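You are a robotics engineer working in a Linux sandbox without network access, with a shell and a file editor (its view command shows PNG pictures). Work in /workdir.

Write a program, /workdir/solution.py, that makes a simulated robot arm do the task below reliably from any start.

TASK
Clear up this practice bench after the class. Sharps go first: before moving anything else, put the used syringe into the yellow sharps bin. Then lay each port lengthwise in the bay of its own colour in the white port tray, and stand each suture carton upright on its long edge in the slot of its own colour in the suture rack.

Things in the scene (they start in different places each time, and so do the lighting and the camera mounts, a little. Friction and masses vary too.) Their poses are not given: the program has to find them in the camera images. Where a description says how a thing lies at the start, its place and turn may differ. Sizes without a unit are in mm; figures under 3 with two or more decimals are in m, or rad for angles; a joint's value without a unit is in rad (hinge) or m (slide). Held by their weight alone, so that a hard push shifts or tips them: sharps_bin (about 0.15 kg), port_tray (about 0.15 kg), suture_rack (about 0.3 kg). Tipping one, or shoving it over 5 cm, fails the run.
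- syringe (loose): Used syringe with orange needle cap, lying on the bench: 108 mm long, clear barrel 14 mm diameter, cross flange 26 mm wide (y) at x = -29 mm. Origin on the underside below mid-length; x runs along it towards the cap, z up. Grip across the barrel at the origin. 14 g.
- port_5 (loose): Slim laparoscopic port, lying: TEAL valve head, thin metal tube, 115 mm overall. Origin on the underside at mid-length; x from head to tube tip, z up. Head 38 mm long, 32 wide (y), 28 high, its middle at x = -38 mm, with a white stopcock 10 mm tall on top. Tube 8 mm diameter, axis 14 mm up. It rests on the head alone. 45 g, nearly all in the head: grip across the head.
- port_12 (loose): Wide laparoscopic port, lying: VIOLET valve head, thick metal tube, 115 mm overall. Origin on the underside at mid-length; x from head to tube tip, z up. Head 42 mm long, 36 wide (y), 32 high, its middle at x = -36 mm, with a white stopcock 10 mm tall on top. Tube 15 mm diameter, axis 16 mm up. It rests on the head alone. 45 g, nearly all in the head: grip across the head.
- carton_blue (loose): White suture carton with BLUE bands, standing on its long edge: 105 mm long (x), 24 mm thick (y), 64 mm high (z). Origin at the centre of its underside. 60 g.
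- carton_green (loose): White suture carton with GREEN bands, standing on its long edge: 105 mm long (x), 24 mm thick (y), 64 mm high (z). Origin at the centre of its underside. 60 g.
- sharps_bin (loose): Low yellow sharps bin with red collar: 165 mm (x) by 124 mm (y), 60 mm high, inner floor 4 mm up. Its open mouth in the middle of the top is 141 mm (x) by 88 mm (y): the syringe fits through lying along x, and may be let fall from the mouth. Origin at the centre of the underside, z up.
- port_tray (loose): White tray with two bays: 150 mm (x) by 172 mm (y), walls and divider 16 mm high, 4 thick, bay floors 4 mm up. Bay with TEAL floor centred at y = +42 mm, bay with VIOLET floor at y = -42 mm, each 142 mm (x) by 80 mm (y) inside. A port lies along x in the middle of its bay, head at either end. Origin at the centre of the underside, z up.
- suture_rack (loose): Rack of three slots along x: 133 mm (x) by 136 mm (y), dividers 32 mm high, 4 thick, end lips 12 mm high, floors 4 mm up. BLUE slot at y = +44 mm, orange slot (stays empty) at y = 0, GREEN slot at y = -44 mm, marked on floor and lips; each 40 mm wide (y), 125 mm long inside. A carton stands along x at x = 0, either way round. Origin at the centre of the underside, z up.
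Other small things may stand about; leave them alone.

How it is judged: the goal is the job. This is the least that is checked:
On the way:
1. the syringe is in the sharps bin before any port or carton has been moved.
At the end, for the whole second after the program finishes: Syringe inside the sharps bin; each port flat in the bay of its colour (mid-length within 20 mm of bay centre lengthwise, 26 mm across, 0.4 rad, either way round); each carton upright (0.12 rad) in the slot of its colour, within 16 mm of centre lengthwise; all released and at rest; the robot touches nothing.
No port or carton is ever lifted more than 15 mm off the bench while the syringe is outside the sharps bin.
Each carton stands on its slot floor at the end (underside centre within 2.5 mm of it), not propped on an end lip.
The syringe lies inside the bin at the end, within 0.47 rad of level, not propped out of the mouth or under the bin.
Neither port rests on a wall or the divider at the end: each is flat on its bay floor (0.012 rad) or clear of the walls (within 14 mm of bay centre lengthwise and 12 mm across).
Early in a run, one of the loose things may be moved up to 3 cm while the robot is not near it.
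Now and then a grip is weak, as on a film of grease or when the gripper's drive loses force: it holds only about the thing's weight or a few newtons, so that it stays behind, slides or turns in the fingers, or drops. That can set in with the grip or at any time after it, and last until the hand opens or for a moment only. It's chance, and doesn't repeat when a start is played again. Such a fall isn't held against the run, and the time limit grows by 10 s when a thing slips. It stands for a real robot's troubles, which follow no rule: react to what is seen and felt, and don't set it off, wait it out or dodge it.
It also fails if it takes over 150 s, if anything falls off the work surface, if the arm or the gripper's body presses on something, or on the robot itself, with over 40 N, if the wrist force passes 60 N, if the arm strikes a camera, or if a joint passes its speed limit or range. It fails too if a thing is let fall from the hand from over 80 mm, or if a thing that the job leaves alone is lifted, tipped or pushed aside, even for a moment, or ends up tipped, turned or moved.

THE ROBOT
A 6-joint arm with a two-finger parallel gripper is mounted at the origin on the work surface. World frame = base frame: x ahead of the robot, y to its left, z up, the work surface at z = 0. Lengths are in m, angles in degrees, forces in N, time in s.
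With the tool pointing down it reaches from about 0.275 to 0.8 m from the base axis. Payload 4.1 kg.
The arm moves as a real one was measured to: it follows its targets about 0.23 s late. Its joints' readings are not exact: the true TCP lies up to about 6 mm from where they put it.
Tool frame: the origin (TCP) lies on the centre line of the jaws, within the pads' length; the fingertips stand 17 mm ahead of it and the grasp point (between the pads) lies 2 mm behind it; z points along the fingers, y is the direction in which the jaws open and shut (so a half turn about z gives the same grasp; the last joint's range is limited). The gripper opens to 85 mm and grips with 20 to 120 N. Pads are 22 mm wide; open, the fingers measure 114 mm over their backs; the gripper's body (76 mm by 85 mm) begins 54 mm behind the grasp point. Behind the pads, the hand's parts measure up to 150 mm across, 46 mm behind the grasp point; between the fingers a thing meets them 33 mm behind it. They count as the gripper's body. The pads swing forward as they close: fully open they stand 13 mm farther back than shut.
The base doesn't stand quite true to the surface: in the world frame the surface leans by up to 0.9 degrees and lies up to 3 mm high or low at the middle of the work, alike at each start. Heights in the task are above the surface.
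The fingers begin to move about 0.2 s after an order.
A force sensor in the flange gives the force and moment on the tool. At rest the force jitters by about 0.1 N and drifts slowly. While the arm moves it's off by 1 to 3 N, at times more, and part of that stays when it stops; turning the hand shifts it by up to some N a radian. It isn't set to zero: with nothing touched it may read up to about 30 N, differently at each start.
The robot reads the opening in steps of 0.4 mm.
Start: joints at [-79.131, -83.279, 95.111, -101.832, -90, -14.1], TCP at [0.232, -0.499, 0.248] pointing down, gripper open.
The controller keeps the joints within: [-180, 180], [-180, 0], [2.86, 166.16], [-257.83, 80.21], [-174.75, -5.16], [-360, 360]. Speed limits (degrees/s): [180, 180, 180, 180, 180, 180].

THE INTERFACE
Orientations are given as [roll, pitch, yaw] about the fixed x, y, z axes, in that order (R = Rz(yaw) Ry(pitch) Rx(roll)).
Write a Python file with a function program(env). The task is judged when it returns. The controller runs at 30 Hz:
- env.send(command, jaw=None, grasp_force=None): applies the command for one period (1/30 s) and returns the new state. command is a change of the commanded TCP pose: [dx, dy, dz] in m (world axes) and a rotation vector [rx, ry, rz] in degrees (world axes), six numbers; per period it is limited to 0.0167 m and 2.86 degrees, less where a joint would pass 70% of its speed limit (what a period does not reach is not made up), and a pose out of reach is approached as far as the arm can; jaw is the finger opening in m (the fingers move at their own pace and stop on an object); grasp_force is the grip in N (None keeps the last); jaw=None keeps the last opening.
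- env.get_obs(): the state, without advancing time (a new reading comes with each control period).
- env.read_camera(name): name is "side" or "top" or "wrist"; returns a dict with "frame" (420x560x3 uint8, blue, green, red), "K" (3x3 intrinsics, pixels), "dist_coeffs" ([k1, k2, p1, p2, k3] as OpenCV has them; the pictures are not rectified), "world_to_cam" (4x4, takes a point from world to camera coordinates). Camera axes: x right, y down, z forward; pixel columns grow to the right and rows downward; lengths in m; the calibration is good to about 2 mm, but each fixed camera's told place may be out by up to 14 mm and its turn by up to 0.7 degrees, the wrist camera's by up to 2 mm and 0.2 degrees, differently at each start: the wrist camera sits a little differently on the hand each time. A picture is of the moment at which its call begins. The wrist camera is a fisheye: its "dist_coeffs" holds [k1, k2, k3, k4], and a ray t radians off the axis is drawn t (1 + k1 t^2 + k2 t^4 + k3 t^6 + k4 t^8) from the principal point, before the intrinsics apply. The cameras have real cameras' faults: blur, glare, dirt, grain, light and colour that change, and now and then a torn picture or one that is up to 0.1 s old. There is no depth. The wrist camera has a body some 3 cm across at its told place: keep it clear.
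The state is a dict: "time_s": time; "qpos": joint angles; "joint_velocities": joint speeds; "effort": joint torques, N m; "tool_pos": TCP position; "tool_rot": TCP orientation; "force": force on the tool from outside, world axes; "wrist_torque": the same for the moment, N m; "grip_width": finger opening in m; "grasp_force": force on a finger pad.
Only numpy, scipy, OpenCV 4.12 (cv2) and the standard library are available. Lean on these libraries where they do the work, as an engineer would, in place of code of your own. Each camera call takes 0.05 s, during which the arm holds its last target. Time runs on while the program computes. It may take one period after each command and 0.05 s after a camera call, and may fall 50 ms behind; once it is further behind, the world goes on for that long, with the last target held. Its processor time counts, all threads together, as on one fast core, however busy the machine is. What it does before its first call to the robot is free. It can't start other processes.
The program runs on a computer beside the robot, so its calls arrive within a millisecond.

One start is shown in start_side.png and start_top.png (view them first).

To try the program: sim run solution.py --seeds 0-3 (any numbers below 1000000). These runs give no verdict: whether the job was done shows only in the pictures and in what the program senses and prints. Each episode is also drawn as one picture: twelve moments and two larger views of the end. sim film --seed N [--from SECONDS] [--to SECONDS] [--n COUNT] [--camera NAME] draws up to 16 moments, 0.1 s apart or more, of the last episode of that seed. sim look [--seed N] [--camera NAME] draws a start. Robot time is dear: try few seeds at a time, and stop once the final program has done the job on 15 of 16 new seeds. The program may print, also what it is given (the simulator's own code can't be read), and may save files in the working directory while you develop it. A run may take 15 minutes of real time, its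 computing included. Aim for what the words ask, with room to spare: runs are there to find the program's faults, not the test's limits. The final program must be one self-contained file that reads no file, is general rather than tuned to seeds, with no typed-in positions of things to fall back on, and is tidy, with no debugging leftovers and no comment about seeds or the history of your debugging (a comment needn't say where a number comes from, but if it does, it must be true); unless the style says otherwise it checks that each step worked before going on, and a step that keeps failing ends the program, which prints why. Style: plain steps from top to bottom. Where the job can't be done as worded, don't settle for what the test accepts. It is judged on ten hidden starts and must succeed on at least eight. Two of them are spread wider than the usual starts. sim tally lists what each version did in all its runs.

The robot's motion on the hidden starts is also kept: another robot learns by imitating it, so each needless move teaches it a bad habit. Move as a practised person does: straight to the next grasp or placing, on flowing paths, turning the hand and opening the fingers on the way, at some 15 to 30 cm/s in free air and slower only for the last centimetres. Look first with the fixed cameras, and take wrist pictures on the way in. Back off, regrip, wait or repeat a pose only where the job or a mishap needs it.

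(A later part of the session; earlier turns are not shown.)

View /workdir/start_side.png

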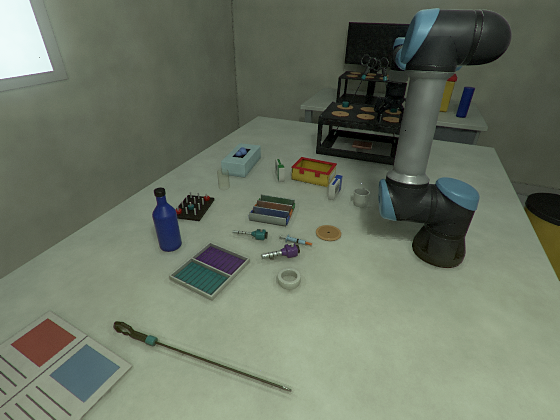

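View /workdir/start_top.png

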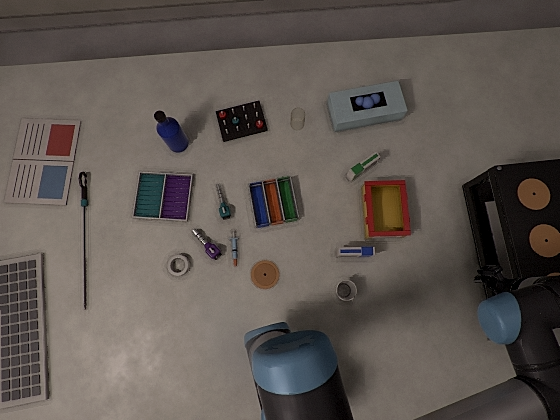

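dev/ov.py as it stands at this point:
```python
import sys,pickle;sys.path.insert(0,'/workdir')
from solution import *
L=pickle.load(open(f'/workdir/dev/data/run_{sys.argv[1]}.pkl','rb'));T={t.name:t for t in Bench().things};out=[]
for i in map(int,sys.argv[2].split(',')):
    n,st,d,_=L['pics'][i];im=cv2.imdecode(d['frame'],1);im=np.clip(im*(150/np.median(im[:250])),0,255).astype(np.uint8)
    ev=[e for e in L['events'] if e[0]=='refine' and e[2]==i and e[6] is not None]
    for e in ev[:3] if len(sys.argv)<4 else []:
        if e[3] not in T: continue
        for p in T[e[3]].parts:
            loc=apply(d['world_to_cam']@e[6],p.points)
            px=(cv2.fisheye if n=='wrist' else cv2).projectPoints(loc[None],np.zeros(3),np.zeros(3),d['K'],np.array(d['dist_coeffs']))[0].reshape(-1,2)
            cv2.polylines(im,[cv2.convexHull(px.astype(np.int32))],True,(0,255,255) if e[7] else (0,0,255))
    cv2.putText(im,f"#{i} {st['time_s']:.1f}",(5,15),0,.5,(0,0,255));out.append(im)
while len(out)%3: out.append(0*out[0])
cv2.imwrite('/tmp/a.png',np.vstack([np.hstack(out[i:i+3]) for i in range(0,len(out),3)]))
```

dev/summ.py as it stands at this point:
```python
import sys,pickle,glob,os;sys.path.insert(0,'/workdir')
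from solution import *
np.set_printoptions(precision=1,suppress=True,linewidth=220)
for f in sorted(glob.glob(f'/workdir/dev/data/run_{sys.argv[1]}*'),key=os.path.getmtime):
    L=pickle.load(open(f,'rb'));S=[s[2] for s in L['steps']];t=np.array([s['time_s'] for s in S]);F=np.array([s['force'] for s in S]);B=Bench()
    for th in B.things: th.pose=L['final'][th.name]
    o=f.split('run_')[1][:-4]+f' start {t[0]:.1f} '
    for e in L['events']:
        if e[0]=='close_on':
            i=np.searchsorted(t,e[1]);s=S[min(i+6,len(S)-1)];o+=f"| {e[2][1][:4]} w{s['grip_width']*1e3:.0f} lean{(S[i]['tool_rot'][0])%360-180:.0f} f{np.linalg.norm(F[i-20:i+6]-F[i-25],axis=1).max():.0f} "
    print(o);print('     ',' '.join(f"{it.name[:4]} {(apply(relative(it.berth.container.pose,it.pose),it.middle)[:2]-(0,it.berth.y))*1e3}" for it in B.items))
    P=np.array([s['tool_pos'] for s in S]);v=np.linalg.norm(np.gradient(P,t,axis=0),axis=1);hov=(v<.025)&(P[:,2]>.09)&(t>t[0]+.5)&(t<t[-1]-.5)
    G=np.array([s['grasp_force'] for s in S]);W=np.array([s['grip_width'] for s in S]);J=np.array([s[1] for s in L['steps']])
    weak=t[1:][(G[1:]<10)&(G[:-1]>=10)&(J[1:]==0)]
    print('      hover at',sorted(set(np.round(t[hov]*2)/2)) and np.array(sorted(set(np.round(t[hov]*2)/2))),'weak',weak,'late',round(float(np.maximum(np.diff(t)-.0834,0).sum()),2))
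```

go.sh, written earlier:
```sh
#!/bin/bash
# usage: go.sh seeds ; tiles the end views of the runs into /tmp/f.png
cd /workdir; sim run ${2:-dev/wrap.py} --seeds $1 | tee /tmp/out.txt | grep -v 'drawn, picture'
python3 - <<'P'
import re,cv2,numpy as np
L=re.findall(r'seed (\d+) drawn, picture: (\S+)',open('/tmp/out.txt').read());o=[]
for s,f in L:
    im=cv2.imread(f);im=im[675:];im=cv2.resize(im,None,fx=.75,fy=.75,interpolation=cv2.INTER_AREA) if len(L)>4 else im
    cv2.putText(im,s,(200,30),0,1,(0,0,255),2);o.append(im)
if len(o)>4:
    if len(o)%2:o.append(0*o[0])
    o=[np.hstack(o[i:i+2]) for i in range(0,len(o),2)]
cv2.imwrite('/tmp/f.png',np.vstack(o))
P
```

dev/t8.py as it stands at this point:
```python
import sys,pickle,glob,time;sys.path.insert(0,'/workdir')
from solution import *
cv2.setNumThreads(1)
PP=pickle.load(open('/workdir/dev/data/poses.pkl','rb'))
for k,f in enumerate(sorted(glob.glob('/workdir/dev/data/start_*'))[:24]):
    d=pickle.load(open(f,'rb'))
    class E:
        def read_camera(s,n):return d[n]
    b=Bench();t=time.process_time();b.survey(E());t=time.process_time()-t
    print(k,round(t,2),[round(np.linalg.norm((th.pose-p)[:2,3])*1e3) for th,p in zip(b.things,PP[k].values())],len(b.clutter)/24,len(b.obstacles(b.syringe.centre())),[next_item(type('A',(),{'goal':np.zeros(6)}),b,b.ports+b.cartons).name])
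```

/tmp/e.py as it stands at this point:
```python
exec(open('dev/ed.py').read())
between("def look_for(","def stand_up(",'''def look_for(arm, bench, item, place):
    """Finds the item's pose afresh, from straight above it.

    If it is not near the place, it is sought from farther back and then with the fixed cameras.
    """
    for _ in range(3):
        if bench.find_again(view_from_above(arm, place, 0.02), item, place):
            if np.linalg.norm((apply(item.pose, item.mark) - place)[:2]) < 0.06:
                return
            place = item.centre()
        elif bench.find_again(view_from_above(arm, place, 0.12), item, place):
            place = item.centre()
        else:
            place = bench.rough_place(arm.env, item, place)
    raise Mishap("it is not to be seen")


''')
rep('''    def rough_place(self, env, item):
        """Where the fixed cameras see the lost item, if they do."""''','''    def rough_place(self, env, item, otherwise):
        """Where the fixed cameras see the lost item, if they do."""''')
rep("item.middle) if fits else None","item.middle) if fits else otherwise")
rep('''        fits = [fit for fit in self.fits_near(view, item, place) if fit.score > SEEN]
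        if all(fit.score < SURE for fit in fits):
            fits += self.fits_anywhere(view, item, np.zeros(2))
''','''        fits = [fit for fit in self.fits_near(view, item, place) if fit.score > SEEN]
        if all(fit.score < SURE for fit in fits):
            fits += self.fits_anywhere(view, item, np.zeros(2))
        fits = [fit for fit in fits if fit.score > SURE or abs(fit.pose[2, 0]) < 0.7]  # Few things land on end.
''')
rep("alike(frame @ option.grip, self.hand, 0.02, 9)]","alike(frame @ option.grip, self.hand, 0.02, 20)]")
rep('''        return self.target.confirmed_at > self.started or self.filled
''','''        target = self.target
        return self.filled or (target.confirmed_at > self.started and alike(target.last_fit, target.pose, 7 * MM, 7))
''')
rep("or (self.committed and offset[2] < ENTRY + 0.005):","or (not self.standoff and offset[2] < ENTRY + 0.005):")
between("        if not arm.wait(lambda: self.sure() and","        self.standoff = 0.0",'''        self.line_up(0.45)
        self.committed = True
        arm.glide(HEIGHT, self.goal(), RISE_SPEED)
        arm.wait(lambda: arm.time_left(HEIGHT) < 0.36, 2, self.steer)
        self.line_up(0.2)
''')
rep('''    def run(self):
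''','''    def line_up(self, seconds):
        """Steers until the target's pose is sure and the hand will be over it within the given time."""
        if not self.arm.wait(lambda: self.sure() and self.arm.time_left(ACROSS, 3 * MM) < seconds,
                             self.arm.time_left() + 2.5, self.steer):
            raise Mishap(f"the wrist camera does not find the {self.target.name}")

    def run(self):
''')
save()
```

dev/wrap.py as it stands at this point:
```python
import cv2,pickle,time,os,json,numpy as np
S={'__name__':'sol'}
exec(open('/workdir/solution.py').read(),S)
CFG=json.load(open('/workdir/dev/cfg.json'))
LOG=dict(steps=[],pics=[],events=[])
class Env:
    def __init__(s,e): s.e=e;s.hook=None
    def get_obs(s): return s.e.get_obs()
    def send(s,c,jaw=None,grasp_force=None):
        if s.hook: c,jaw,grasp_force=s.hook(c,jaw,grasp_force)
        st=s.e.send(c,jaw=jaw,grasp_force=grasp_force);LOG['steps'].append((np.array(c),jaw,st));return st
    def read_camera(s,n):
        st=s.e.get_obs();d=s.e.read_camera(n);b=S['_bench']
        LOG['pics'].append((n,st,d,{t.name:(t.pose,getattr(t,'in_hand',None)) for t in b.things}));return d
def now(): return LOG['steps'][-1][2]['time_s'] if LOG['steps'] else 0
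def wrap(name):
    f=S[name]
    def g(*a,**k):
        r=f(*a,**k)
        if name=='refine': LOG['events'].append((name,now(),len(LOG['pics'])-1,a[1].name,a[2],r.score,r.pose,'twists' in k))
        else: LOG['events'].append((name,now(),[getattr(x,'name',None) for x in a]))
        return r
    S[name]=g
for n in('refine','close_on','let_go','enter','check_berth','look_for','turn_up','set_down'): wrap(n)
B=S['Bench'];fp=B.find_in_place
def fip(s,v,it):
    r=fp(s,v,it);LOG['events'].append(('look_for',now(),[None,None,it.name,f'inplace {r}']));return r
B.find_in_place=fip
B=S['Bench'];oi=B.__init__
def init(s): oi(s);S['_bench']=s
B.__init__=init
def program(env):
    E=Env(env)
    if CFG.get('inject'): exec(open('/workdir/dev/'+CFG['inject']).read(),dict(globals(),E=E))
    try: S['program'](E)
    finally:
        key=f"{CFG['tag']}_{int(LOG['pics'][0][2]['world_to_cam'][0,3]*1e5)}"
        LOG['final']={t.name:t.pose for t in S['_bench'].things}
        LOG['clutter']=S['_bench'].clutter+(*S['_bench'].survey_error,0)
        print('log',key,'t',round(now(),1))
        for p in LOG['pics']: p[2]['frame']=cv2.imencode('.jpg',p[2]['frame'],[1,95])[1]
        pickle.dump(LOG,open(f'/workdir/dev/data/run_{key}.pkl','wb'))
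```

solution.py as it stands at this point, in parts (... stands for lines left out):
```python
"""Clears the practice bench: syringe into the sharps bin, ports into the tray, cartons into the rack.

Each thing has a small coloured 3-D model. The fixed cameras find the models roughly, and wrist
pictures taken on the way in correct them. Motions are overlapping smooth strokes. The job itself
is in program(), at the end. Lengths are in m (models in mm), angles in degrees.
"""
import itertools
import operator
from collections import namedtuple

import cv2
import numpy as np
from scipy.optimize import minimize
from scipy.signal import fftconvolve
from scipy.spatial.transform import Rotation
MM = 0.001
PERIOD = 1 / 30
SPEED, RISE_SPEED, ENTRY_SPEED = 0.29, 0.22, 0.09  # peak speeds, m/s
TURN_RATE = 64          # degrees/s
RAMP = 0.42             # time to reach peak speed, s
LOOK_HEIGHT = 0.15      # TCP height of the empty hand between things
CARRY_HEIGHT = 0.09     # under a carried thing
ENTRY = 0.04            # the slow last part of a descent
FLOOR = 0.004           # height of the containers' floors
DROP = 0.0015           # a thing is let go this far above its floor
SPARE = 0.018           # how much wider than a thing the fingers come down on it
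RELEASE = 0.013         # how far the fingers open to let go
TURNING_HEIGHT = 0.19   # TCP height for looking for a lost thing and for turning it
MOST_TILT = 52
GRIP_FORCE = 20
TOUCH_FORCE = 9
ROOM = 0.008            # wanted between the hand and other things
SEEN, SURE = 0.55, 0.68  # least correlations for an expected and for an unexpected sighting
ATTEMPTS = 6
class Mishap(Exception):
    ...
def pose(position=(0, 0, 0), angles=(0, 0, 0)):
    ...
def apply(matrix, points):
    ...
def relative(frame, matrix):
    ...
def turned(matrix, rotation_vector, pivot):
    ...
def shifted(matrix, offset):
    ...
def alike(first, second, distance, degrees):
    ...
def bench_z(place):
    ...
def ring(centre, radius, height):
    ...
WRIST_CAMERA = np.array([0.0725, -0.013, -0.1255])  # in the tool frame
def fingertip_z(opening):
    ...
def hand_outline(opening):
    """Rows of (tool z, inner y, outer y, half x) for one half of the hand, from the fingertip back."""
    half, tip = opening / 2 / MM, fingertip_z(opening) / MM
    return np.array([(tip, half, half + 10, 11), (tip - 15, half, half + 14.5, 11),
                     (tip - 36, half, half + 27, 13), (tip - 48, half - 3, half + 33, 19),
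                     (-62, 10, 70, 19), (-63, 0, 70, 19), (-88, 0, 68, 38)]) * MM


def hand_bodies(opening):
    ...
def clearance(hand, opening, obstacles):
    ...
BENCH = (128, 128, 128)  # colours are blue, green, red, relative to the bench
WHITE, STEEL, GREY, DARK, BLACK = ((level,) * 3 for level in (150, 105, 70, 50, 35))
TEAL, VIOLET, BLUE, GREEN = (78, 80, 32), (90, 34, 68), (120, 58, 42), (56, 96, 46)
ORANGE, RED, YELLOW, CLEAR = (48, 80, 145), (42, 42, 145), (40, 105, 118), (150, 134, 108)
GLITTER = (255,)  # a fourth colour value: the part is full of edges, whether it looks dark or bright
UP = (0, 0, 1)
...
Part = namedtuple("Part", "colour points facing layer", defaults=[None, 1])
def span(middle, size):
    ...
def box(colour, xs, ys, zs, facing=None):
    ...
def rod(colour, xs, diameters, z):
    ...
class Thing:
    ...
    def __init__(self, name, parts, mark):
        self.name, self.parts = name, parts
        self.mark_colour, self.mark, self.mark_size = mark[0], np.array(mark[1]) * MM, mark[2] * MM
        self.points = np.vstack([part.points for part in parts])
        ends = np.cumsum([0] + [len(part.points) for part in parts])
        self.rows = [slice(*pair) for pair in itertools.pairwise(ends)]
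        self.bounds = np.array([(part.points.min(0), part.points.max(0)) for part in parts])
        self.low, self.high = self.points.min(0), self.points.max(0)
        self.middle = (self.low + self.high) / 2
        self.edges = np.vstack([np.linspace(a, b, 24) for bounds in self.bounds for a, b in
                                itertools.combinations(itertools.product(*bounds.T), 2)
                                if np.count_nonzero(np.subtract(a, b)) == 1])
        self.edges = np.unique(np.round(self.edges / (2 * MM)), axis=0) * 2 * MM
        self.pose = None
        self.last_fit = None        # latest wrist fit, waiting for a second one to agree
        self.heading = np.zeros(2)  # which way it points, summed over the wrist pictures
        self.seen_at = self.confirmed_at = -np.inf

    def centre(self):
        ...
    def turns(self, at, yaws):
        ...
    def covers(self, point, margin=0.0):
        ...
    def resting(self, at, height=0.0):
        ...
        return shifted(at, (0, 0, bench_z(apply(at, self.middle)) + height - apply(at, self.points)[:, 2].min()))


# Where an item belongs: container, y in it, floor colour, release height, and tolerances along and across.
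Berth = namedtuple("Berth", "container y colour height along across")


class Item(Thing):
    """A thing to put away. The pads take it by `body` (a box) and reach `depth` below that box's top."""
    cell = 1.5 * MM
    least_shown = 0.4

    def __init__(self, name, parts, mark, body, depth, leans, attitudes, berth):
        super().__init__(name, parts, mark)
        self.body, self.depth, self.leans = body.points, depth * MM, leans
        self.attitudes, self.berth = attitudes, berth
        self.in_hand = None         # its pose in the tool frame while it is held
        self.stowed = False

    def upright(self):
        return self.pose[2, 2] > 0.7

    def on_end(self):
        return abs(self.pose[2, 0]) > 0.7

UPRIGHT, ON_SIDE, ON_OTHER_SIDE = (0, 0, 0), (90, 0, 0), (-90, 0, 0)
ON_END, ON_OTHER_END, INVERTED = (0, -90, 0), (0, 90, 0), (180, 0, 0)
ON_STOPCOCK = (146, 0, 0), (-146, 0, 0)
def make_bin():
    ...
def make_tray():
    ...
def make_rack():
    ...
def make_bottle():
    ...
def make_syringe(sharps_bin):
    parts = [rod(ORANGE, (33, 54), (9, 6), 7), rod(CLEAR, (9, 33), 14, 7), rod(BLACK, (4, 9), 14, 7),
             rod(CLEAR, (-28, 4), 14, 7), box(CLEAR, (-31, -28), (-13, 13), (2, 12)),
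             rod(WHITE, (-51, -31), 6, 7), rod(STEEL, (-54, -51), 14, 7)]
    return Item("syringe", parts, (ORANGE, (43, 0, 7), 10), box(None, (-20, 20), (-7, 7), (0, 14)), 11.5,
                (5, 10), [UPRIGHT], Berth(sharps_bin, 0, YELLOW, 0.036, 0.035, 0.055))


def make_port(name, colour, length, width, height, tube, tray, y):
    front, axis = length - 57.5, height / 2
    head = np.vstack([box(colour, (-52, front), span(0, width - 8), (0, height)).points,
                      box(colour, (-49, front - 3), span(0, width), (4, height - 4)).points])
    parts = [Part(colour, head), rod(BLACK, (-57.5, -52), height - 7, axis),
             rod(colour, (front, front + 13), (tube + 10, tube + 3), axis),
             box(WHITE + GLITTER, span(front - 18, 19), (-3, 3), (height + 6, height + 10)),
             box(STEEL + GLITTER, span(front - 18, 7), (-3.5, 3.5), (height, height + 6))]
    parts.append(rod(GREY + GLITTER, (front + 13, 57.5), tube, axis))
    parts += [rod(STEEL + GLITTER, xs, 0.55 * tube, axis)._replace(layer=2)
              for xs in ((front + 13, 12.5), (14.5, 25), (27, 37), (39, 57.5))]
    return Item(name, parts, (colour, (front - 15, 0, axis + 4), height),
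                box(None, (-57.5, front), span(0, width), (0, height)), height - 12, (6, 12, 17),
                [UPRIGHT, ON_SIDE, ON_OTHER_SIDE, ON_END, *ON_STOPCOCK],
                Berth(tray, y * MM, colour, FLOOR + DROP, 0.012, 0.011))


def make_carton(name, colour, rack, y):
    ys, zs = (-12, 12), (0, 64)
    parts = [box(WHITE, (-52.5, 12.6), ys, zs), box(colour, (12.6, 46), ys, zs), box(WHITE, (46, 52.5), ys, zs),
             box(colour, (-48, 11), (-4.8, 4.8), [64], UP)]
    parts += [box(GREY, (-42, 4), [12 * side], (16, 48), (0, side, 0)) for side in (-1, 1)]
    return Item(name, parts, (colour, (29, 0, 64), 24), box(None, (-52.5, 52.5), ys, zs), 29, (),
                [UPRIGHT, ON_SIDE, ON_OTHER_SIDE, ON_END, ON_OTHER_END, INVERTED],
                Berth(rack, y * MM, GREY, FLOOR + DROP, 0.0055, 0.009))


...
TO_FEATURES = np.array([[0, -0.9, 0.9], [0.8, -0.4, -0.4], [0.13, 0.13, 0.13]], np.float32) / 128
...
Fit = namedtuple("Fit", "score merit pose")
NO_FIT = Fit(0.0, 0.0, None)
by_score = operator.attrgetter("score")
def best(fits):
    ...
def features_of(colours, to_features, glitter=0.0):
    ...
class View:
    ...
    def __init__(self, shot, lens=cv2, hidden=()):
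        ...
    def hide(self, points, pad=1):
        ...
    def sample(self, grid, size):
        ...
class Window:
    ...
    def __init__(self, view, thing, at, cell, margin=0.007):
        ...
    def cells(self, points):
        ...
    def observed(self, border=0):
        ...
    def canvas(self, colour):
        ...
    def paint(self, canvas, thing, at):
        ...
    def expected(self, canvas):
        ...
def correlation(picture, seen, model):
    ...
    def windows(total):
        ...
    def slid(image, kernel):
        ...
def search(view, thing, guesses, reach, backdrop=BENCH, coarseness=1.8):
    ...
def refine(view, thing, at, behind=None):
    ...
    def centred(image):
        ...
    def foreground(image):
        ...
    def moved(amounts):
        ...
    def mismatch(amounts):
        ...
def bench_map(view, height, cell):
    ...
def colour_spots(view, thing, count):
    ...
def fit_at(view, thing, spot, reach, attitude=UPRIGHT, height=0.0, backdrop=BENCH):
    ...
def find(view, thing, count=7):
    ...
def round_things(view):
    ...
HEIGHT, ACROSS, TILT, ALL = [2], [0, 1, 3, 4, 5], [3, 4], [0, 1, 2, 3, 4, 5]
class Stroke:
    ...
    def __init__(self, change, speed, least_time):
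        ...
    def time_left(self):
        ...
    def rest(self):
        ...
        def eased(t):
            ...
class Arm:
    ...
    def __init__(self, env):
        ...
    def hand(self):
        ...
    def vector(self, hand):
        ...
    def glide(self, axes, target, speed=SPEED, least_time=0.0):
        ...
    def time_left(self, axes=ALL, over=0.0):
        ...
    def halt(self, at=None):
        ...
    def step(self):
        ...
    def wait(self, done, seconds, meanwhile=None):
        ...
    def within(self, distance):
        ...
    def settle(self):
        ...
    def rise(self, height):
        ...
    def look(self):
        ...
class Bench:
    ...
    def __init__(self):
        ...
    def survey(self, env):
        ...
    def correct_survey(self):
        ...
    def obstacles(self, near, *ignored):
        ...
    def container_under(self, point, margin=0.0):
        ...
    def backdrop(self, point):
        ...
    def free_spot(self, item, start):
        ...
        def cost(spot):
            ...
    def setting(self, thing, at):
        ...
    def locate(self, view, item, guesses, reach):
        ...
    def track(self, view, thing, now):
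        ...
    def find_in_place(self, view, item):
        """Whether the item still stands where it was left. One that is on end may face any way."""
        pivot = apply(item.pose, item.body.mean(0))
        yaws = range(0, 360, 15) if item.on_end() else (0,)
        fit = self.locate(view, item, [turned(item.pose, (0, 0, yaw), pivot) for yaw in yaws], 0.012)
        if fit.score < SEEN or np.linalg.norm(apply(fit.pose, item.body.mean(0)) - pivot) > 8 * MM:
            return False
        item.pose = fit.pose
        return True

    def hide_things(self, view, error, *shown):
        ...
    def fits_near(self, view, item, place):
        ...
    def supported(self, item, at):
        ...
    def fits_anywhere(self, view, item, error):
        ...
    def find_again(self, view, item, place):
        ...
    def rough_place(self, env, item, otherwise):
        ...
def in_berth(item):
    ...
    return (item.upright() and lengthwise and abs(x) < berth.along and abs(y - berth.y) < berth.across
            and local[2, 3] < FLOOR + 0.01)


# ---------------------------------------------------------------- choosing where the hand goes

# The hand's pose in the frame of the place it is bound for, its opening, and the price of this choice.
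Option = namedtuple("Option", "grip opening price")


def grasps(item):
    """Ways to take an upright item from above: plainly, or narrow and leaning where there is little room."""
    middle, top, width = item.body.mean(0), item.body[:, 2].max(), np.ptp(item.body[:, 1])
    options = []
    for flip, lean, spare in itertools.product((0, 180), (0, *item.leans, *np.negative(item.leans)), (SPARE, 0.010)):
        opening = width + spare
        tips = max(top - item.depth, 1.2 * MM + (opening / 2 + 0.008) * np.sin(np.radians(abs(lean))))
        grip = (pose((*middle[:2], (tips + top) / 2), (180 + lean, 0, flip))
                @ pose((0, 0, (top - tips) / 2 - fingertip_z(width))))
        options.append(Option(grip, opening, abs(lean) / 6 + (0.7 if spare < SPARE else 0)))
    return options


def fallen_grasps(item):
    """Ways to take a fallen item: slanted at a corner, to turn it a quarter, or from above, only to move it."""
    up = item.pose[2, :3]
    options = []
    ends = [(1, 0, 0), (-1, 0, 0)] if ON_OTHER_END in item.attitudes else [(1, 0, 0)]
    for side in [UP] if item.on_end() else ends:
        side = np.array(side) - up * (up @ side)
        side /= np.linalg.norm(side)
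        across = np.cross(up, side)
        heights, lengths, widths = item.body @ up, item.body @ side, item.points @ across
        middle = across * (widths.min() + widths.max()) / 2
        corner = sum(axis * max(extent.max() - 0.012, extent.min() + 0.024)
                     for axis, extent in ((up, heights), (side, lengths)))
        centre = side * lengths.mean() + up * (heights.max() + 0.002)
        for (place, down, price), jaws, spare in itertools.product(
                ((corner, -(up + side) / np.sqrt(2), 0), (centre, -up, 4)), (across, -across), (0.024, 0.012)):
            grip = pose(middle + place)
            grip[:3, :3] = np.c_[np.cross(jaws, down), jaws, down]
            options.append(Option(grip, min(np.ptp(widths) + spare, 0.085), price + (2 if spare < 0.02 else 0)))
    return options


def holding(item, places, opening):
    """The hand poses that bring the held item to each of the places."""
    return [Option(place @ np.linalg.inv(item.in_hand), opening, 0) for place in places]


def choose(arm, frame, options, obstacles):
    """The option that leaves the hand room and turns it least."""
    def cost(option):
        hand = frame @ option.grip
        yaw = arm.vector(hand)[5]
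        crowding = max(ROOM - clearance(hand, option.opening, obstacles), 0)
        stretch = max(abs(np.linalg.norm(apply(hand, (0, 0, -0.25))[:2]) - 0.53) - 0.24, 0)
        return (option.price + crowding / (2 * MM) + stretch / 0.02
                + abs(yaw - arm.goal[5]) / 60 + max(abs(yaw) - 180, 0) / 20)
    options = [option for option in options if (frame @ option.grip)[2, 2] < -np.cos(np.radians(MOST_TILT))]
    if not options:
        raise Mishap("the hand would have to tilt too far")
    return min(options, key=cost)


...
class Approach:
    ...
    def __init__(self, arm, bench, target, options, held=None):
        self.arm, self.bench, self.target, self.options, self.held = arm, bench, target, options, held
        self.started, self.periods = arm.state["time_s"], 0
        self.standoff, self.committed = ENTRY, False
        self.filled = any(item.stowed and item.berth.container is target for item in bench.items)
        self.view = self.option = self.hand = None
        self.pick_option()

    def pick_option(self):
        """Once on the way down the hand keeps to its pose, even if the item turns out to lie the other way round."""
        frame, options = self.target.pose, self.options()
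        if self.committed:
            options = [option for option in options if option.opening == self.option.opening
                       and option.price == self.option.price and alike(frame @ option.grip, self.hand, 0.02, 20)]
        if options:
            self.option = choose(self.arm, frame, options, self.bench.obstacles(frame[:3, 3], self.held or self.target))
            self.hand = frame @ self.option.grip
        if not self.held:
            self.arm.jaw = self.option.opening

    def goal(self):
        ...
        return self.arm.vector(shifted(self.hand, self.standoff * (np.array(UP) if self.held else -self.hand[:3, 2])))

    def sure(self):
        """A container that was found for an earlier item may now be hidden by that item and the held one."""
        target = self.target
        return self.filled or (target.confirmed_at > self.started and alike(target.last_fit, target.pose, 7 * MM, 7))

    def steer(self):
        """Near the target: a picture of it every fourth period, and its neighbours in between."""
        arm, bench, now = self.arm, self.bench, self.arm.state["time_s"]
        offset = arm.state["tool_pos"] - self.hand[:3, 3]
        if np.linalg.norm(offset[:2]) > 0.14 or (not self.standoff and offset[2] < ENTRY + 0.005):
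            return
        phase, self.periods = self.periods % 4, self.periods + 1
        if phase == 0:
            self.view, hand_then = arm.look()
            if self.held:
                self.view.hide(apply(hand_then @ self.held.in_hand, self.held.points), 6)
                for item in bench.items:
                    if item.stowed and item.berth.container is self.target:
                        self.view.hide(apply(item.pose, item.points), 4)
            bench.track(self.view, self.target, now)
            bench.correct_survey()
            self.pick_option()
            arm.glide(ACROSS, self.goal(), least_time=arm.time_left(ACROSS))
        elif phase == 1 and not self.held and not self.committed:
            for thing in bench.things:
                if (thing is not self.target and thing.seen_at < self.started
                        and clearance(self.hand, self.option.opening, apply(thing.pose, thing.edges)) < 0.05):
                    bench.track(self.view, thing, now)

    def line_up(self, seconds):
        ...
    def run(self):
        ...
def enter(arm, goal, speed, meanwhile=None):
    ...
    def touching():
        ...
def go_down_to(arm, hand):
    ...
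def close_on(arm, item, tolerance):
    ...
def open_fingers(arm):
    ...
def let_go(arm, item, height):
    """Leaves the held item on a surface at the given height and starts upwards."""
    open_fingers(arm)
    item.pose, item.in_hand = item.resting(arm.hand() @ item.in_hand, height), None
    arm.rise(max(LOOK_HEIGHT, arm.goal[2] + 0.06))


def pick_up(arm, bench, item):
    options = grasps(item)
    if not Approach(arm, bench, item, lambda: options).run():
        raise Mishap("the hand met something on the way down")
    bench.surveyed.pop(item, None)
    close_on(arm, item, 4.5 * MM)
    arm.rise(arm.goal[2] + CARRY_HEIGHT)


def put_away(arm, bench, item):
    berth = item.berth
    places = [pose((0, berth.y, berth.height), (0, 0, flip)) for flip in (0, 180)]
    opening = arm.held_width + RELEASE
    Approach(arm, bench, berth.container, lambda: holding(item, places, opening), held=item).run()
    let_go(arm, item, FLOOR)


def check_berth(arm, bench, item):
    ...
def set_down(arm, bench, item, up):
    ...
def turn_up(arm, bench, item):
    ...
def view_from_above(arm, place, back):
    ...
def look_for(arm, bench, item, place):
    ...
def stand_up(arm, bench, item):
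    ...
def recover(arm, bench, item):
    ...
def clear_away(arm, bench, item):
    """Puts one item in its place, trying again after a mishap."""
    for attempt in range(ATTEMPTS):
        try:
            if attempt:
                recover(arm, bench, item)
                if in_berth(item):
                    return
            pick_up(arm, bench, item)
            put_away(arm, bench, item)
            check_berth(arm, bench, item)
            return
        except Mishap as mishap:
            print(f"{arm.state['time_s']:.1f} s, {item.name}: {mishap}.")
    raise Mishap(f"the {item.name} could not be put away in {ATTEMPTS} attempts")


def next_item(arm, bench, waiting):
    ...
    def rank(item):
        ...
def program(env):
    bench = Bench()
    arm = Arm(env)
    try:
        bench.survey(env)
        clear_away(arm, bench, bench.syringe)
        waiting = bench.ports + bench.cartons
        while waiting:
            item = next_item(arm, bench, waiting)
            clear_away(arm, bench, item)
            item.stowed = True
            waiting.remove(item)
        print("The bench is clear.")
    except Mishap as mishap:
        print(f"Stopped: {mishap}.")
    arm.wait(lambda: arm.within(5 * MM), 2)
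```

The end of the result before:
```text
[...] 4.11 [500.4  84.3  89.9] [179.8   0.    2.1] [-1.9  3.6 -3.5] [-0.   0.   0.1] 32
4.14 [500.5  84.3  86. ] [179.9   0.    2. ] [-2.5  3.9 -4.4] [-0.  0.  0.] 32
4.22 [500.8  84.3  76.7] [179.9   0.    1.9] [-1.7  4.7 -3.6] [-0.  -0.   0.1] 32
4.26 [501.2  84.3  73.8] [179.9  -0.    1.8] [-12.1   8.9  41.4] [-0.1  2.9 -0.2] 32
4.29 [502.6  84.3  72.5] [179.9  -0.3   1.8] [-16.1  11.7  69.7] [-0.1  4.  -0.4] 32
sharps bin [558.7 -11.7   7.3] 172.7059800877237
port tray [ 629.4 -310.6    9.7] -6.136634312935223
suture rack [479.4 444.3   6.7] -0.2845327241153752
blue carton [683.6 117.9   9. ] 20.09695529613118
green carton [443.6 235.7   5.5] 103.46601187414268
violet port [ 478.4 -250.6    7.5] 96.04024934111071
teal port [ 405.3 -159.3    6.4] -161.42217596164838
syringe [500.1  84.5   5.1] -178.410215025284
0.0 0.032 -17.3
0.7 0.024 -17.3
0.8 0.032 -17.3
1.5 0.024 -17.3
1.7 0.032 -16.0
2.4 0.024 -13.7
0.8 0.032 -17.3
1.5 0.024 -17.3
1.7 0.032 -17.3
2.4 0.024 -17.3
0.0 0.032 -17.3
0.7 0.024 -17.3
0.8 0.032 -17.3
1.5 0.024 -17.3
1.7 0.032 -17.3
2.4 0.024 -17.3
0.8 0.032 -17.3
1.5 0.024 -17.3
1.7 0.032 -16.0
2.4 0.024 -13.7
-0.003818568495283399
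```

```bash
cd /workdir && python3 - <<'E'
import pickle,numpy as np,glob
from solution import *
np.set_printoptions(precision=0,suppress=True,linewidth=200)
L=pickle.load(open('dev/data/run_g_-4102.pkl','rb'))
P=L['pics'][2][3]
for n in P: print(n,P[n][0][:2,3]*1e3,L['final'][n][:2,3]*1e3)
E
python3 dev/ov.py g_-4102 4,7,9; cp /tmp/a.png /tmp/b.png; python3 dev/ov.py g_128 15,22,43; python3 -c "
import cv2,numpy as np;cv2.imwrite('/tmp/a.png',np.vstack([cv2.imread('/tmp/b.png'),cv2.imread('/tmp/a.png')]))"; sim film --seed 11 --from 3.9 --to 4.3 --n 4 --camera side
```

View /tmp/a.png

```text
sharps bin [543. -14.] [559. -12.]
port tray [ 629. -311.] [ 629. -311.]
suture rack [479. 444.] [479. 444.]
blue carton [684. 118.] [684. 118.]
green carton [444. 236.] [444. 236.]
violet port [ 478. -251.] [ 478. -251.]
teal port [ 405. -159.] [ 405. -159.]
syringe [477. 106.] [500.  85.]
picture: /workdir/pics/part_1_11.png
```

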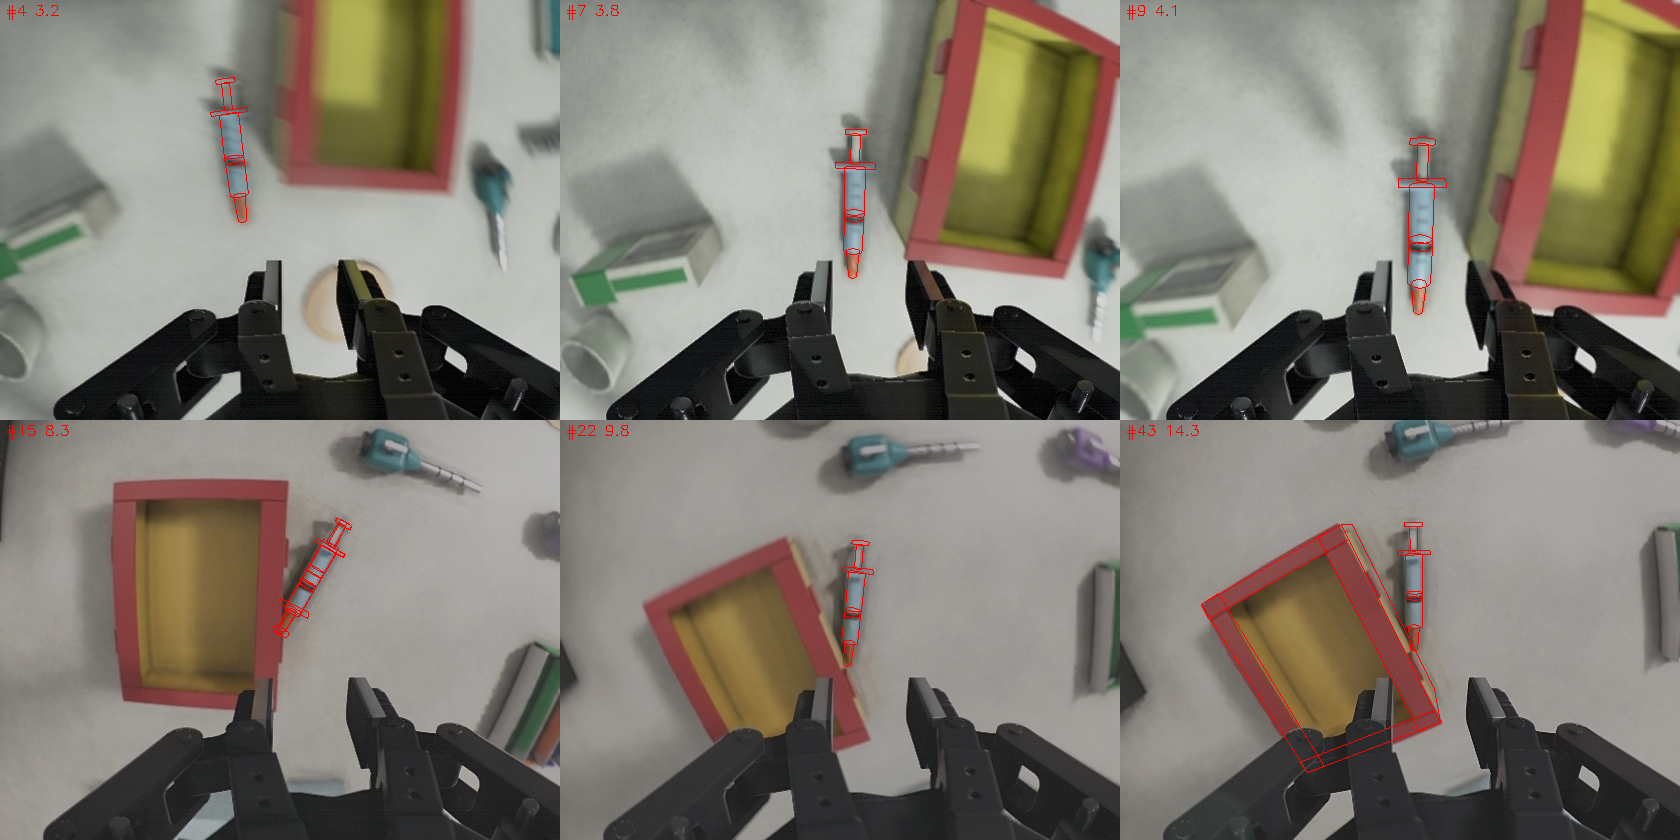

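```bash
cd /workdir && cat > /tmp/e.py <<'E'
exec(open('dev/ed.py').read())
rep('''(-62, 10, 70, 19), (-63, 0, 70, 19), (-88, 0, 68, 38)]) * MM''','''(-62, 10, 58 + 0.4 * half, 19), (-63, 0, 58 + 0.4 * half, 19), (-75, 0, 70, 24), (-88, 0, 68, 38)]) * MM''')
between("class Item(Thing):","    def upright(self)",'''# A place where the pads can take an item: x on it, its width and top there, how far below that top the fingertips
# reach, how far the hand may lean, and the price of this choice.
Handle = namedtuple("Handle", "x width top depth lean price")
DRAG = 5  # the price of a handle that serves only to draw the item out of a tight place


class Item(Thing):
    """A thing to put away. `body` is the box by which it is taken when it has fallen over."""
    cell = 1.5 * MM
    least_shown = 0.4

    def __init__(self, name, parts, mark, body, handles, attitudes, berth):
        super().__init__(name, parts, mark)
        self.body, self.handles = body.points, [Handle(*np.multiply(row[:4], MM), *row[4:]) for row in handles]
        self.attitudes, self.berth = attitudes, berth
        self.in_hand = None         # its pose in the tool frame while it is held
        self.stowed = False

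''')
rep('''    return Item("syringe", parts, (ORANGE, (43, 0, 7), 10), box(None, (-20, 20), (-7, 7), (0, 14)), 11.5,
                (5, 10), [UPRIGHT], Berth''','''    handles = [(0, 14, 14, 11.5, 10, 0), (-14, 14, 14, 11.5, 10, 1), (20, 14, 14, 11.5, 10, 1),
               (-14, 14, 14, 12, 20, DRAG), (20, 14, 14, 12, 20, DRAG),
               (-47, 14, 14, 12, 20, DRAG), (47, 9, 11, 9, 20, DRAG)]
    return Item("syringe", parts, (ORANGE, (43, 0, 7), 10), box(None, (-20, 20), (-7, 7), (0, 14)), handles,
                [UPRIGHT], Berth''')
rep('''    return Item(name, parts, (colour, (front - 15, 0, axis + 4), height),
                box(None, (-57.5, front), span(0, width), (0, height)), height - 12, (6, 12, 17),
''','''    handles = [(front - length / 2, width, height, height - 12, 15, 0),
               (front - length / 2, width, height, height - 12, 25, DRAG),
               *((x, tube, axis + tube / 2, tube / 2 + 6, 30, DRAG) for x in (15, 45))]
    return Item(name, parts, (colour, (front - 15, 0, axis + 4), height),
                box(None, (-57.5, front), span(0, width), (0, height)), handles,
''')
rep('''    return Item(name, parts, (colour, (29, 0, 64), 24), box(None, (-52.5, 52.5), ys, zs), 29, (),
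''','''    handles = [(x, 24, 64, depth, 0, abs(x) / 20 + (29 - depth) / 10) for x in (0, -20, 20, -40, 40) for depth in (29, 15)]
    return Item(name, parts, (colour, (29, 0, 64), 24), box(None, (-52.5, 52.5), ys, zs), handles,
''')
between("def grasps(item):","def fallen_grasps",'''def grasps(item):
    """Ways to take an upright item from above: plainly, or narrow, leaning or off centre where there is little room."""
    options = []
    for handle, lean, spare in itertools.product(item.handles, range(-30, 31, 5), (SPARE, 0.009)):
        if abs(lean) <= handle.lean and (handle.price < DRAG or spare < SPARE):
            opening = handle.width + spare
            tips = max(handle.top - handle.depth, 1.2 * MM + (opening / 2 + 0.008) * np.sin(np.radians(abs(lean))))
            grip = (pose((handle.x, 0, (tips + handle.top) / 2), (180 + lean, 0, 0))
                    @ pose((0, 0, (handle.top - tips) / 2 - fingertip_z(handle.width))))
            price = handle.price + abs(lean) / 8 + (0.7 if spare < SPARE else 0)
            options += [Option(grip @ flip, opening, price, handle) for flip in (np.eye(4), HALF_TURN)]
    return options


''')
rep('''"grip opening price")''','''"grip opening price handle", defaults=[None])
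HALF_TURN = pose(angles=(0, 0, 180))''')
save()
E
cp solution.py dev/sol_before_drag.py; python3 /tmp/e.py; cd dev; cat > t20.py <<'E'
import sys,pickle,glob,time;sys.path.insert(0,'/workdir')
from solution import *
from collections import Counter
PP=pickle.load(open('/workdir/dev/data/poses.pkl','rb'));rng=np.random.default_rng(0)
B=Bench();G={it:sorted(grasps(it),key=lambda o:o.price) for it in B.items};print([len(g) for g in G.values()])
def pick(it,ign):
    obs=B.obstacles(it.centre(),it,*ign);bst=(99,None,None)
    for o in G[it]:
        if o.price>=bst[0]:break
        c=clearance(it.pose@o.grip,o.opening,obs);k=o.price+max(ROOM-c,0)/.002+max(.002-c,0)/.001
        if k<bst[0]:bst=(k,o,c)
    return bst
for moved in (0,1):
  C=Counter();N=0
  for k in range(24):
    for rep in range(25 if moved else 1):
        for th,p in zip(B.things,PP[k].values()): th.pose=th.resting(p)
        if moved:
            th=B.things[rng.integers(8)];a=rng.uniform(0,6.3);th.pose=shifted(th.pose,rng.uniform(.015,.03)*np.array([np.cos(a),np.sin(a)]))
            if any(o.covers(p,.003) for o in B.things if o is not th for p in apply(th.pose,th.edges[::6])): continue
        N+=1
        for it in B.items:
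            ign=[] if it is B.syringe else [B.syringe]+(B.cartons if it in B.ports else [])
            kk,o,c=pick(it,ign)
            C[it.name.split()[-1],'none' if c<0 else 'drag' if o.handle.price>=DRAG else 'tight' if c<.004 else 'plain' if o.price==0 else 'adapted']+=1
  print(moved,N,sorted(C.items()))
E
python3 t20.py
```

```text
[40, 40, 102, 102, 132]
0 24 [(('carton', 'adapted'), 1), (('carton', 'plain'), 47), (('port', 'adapted'), 2), (('port', 'plain'), 46), (('syringe', 'adapted'), 3), (('syringe', 'plain'), 21)]
1 585 [(('carton', 'adapted'), 24), (('carton', 'plain'), 1146), (('port', 'adapted'), 56), (('port', 'drag'), 8), (('port', 'plain'), 1101), (('port', 'tight'), 5), (('syringe', 'adapted'), 83), (('syringe', 'drag'), 6), (('syringe', 'plain'), 494), (('syringe', 'tight'), 2)]
```

```bash
cd /workdir && cat > /tmp/e.py <<'E'
exec(open('dev/ed.py').read())
rep("import itertools\n","import functools\nimport itertools\n")
rep("def grasps(item):","@functools.cache\ndef grasps(item):")
rep('''for flip in (np.eye(4), HALF_TURN)]
    return options
''','''for flip in (np.eye(4), HALF_TURN)]
    return sorted(options, key=by_price)
''')
rep('''HALF_TURN = pose(angles=(0, 0, 180))''','''by_price = operator.attrgetter("price")
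HALF_TURN = pose(angles=(0, 0, 180))''')
between("def choose(arm","# ------",'''def crowding(hand, opening, obstacles):
    """The price of leaving the hand too little room."""
    room = clearance(hand, opening, obstacles)
    return max(ROOM - room, 0) / (2 * MM) + max(2 * MM - room, 0) / MM


def choose(arm, frame, options, obstacles):
    """The option that leaves the hand room and turns it least."""
    chosen, least = None, np.inf
    for option in sorted(options, key=by_price):
        hand = frame @ option.grip
        if option.price >= least or hand[2, 2] > -np.cos(np.radians(MOST_TILT)):
            continue
        angles = arm.vector(hand)[3:]
        stretch = max(abs(np.linalg.norm(apply(hand, (0, 0, -0.25))[:2]) - 0.53) - 0.24, 0)
        cost = (option.price + stretch / 0.02 + np.linalg.norm(angles - arm.goal[3:]) / 60
                + max(abs(angles[2]) - 180, 0) / 20)
        if cost < least:
            cost += crowding(hand, option.opening, obstacles)
        if cost < least:
            chosen, least = option, cost
    if chosen is None:
        raise Mishap("the hand would have to tilt too far")
    return chosen


def way_out(item, hand, opening, obstacles):
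    """The short slide along the bench that gives a hemmed-in item room for the plain grasp."""
    plain = grasps(item)[0]

    def cost(slide):
        total = crowding(shifted(item.pose @ plain.grip, slide), plain.opening, obstacles) + np.hypot(*slide) / 0.02
        for part in (slide / 3, 2 * slide / 3, slide):
            local = apply(np.linalg.inv(shifted(item.pose, part)), obstacles)[:, :2]
            in_the_way = np.all((local > item.low[:2] - 2 * MM) & (local < item.high[:2] + 2 * MM), axis=1)
            total += in_the_way.sum() + crowding(shifted(hand, part), opening, obstacles)
        return total
    return min((ring((0, 0), distance, 0)[i, :2] for distance in (0.025, 0.04, 0.06) for i in range(0, 24, 2)), key=cost)


''')
between("    def steer(self):","    def line_up(",'''    def neighbours(self, distance):
        """The things near the place of a grasp that the wrist camera has yet to confirm."""
        return [thing for thing in self.bench.things
                if thing is not self.target and thing.confirmed_at < self.started and not (self.held or thing.stowed)
                and clearance(self.hand, self.option.opening, apply(thing.pose, thing.edges)) < distance]

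    def take_picture(self):
        """A wrist picture in which the things whose place is known are blanked out."""
        view, hand = self.arm.look()
        if self.held:
            view.hide(apply(hand @ self.held.in_hand, self.held.points), 6)
            known = [item for item in self.bench.items if item.stowed and item.berth.container is self.target]
        else:
            known = [thing for thing in self.bench.things if thing is not self.target
                     and thing.confirmed_at > self.started and not thing.covers(self.target.body_centre())]
        for thing in known:
            view.hide(apply(thing.pose, thing.points), 4)
        return view

    def steer(self):
        """Near the target: a picture of it every fourth period, in which its neighbours are found in between."""
        arm, bench, now = self.arm, self.bench, self.arm.state["time_s"]
        offset = arm.state["tool_pos"] - self.hand[:3, 3]
        if np.linalg.norm(offset[:2]) > 0.14 or (not self.standoff and offset[2] < ENTRY + 0.005):
            return
        phase, self.periods = self.periods % 4, self.periods + 1
        if phase == 0:
            self.view = self.take_picture()
            self.sought = [self.target] + ([] if self.committed else self.neighbours(0.05))
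        if phase < len(self.sought):
            bench.track(self.view, self.sought[phase], now)
            bench.correct_survey()
            self.pick_option()
            arm.glide(ACROSS, self.goal(), least_time=arm.time_left(ACROSS))

''')
rep("self.view = self.option = self.hand = None","self.view = self.sought = self.option = self.hand = self.room = None")
rep('''            self.option = choose(self.arm, frame, options, self.bench.obstacles(frame[:3, 3], self.held or self.target))
            self.hand = frame @ self.option.grip
''','''            obstacles = self.bench.obstacles(frame[:3, 3], self.held or self.target)
            self.option = choose(self.arm, frame, options, obstacles)
            self.hand = frame @ self.option.grip
            self.room = clearance(self.hand, self.option.opening, obstacles)
''')
rep('''        self.line_up(0.45)
''','''        self.line_up(0.45)
        arm.wait(lambda: not self.neighbours(0.02), 0.8, self.steer)
        self.line_up(0.45)
        if not self.held and self.room < -2 * MM:
            raise Mishap("there is no room for the hand")
''')
rep('''        self.in_hand = None         # its pose in the tool frame while it is held
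        self.stowed = False

''','''        self.in_hand = None         # its pose in the tool frame while it is held

    def body_centre(self):
        return apply(self.pose, self.body.mean(0))

''')
rep('''        self.seen_at = self.confirmed_at = -np.inf
''','''        self.seen_at = self.confirmed_at = -np.inf
        self.stowed = False
''')
rep("pivot = apply(item.pose, item.body.mean(0))","pivot = item.body_centre()")
between("def pick_up(","def put_away(",'''def draw_clear(arm, bench, item, option):
    """Slides the item away from what hems it in, between fingers that just close round it."""
    slide = way_out(item, arm.hand(), option.opening, bench.obstacles(item.centre(), item))
    arm.jaw = option.handle.width
    arm.wait(lambda: arm.state["grip_width"] < arm.jaw + 2 * MM, 0.5)
    rise = bench_z(arm.goal[:2] + slide) - bench_z(arm.goal) + 0.5 * MM
    if enter(arm, arm.goal + (*slide, rise, 0, 0, 0), ENTRY_SPEED):
        item.pose = shifted(item.pose, slide)
    arm.jaw = option.opening
    arm.wait(lambda: arm.state["grip_width"] > arm.jaw - 2 * MM, 0.6)
    arm.rise(LOOK_HEIGHT)


def pick_up(arm, bench, item):
    for _ in range(3):
        approach = Approach(arm, bench, item, lambda: grasps(item))
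        if not approach.run():
            raise Mishap("the hand met something on the way down")
        bench.surveyed.pop(item, None)
        if approach.option.price < DRAG:
            close_on(arm, item, 4.5 * MM)
            arm.rise(arm.goal[2] + CARRY_HEIGHT)
            return
        draw_clear(arm, bench, item, approach.option)
    raise Mishap("it stays hemmed in")


''')
rep('''            item.stowed = True
            waiting.remove(item)''','''            waiting.remove(item)''')
between("            if attempt:\n                recover","        except Mishap as mishap:\n            print(f\"{arm",'''            if attempt:
                recover(arm, bench, item)
            if not (attempt and in_berth(item)):
                pick_up(arm, bench, item)
                put_away(arm, bench, item)
                check_berth(arm, bench, item)
            item.stowed = True
            return
''')
save()
E
python3 /tmp/e.py; python3 - <<'E'
from solution import *
B=Bench()
for it in B.items: print(it.name,max(o.price for o in grasps(it) if o.handle.price<DRAG))
E
sed -i "s/'turn_up','set_down')/'turn_up','set_down','draw_clear')/" dev/wrap.py; dev/go.sh 9,11; python3 dev/summ.py g | tail -6
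```

View /tmp/f.png

```text
blue carton 4.1
green carton 4.1
violet port 2.575
teal port 2.575
syringe 2.95
seed 9: ran (50.93 s, 0.6 s of it while the program computed)
  peaks (forces smoothed over 0.04 s; joint_speed as a share of its limit): {'wrist_N': 4.85, 'joint_speed': 0.48}
  printed:
    20.7 s, green carton: it slipped out of the fingers.
    23.5 s, green carton: it slipped out of the fingers.
    The bench is clear.
    log g_128 t 49.6
seed 11: ran (102.82 s, 1.93 s of it while the program computed)
  peaks (forces smoothed over 0.04 s; joint_speed as a share of its limit): {'wrist_N': 4.14, 'joint_speed': 0.36}
  printed:
    16.4 s, syringe: it stays hemmed in.
    30.7 s, syringe: it stays hemmed in.
    45.5 s, syringe: it stays hemmed in.
    59.8 s, syringe: it stays hemmed in.
    64.4 s, syringe: it slipped out of the fingers.
    The bench is clear.
    log g_-4102 t 101.4
2 run
g_128 start 0.6 | syri w13 lean0 f3 | viol w36 lean0 f8 | gree w24 lean0 f7 | gree w24 lean0 f6 | gree w24 lean0 f8 | blue w24 lean0 f9 | teal w32 lean-5 f14 
      blue [ 0.1 -0.3] gree [-2.9 -1.1] viol [-1.9 -7.4] teal [ 1.1 -1.7] syri [8.2 3.3]
      hover at [ 3.   3.5 11.  11.5 15.5 21.  21.5 24.  27.5 28.  31.5] weak [20.3 23.1] late 0.17
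g_-4102 start 0.9 | syri w13 lean0 f4 | syri w13 lean0 f3 | teal w32 lean-0 f5 | viol w36 lean0 f8 | blue w24 lean-0 f7 | gree w24 lean-0 f11 
      blue [-4.8 -0.6] gree [-0.7  0.5] viol [-5.3 -1.3] teal [-0.9  0.4] syri [-3.  -1.9]
      hover at [ 4.  17.5 18.  18.5 32.  32.5 33.  46.5 47.  47.5 61.  61.5 65.  65.5 66.  72. ] weak [64.2 67.7] late 1.24
```

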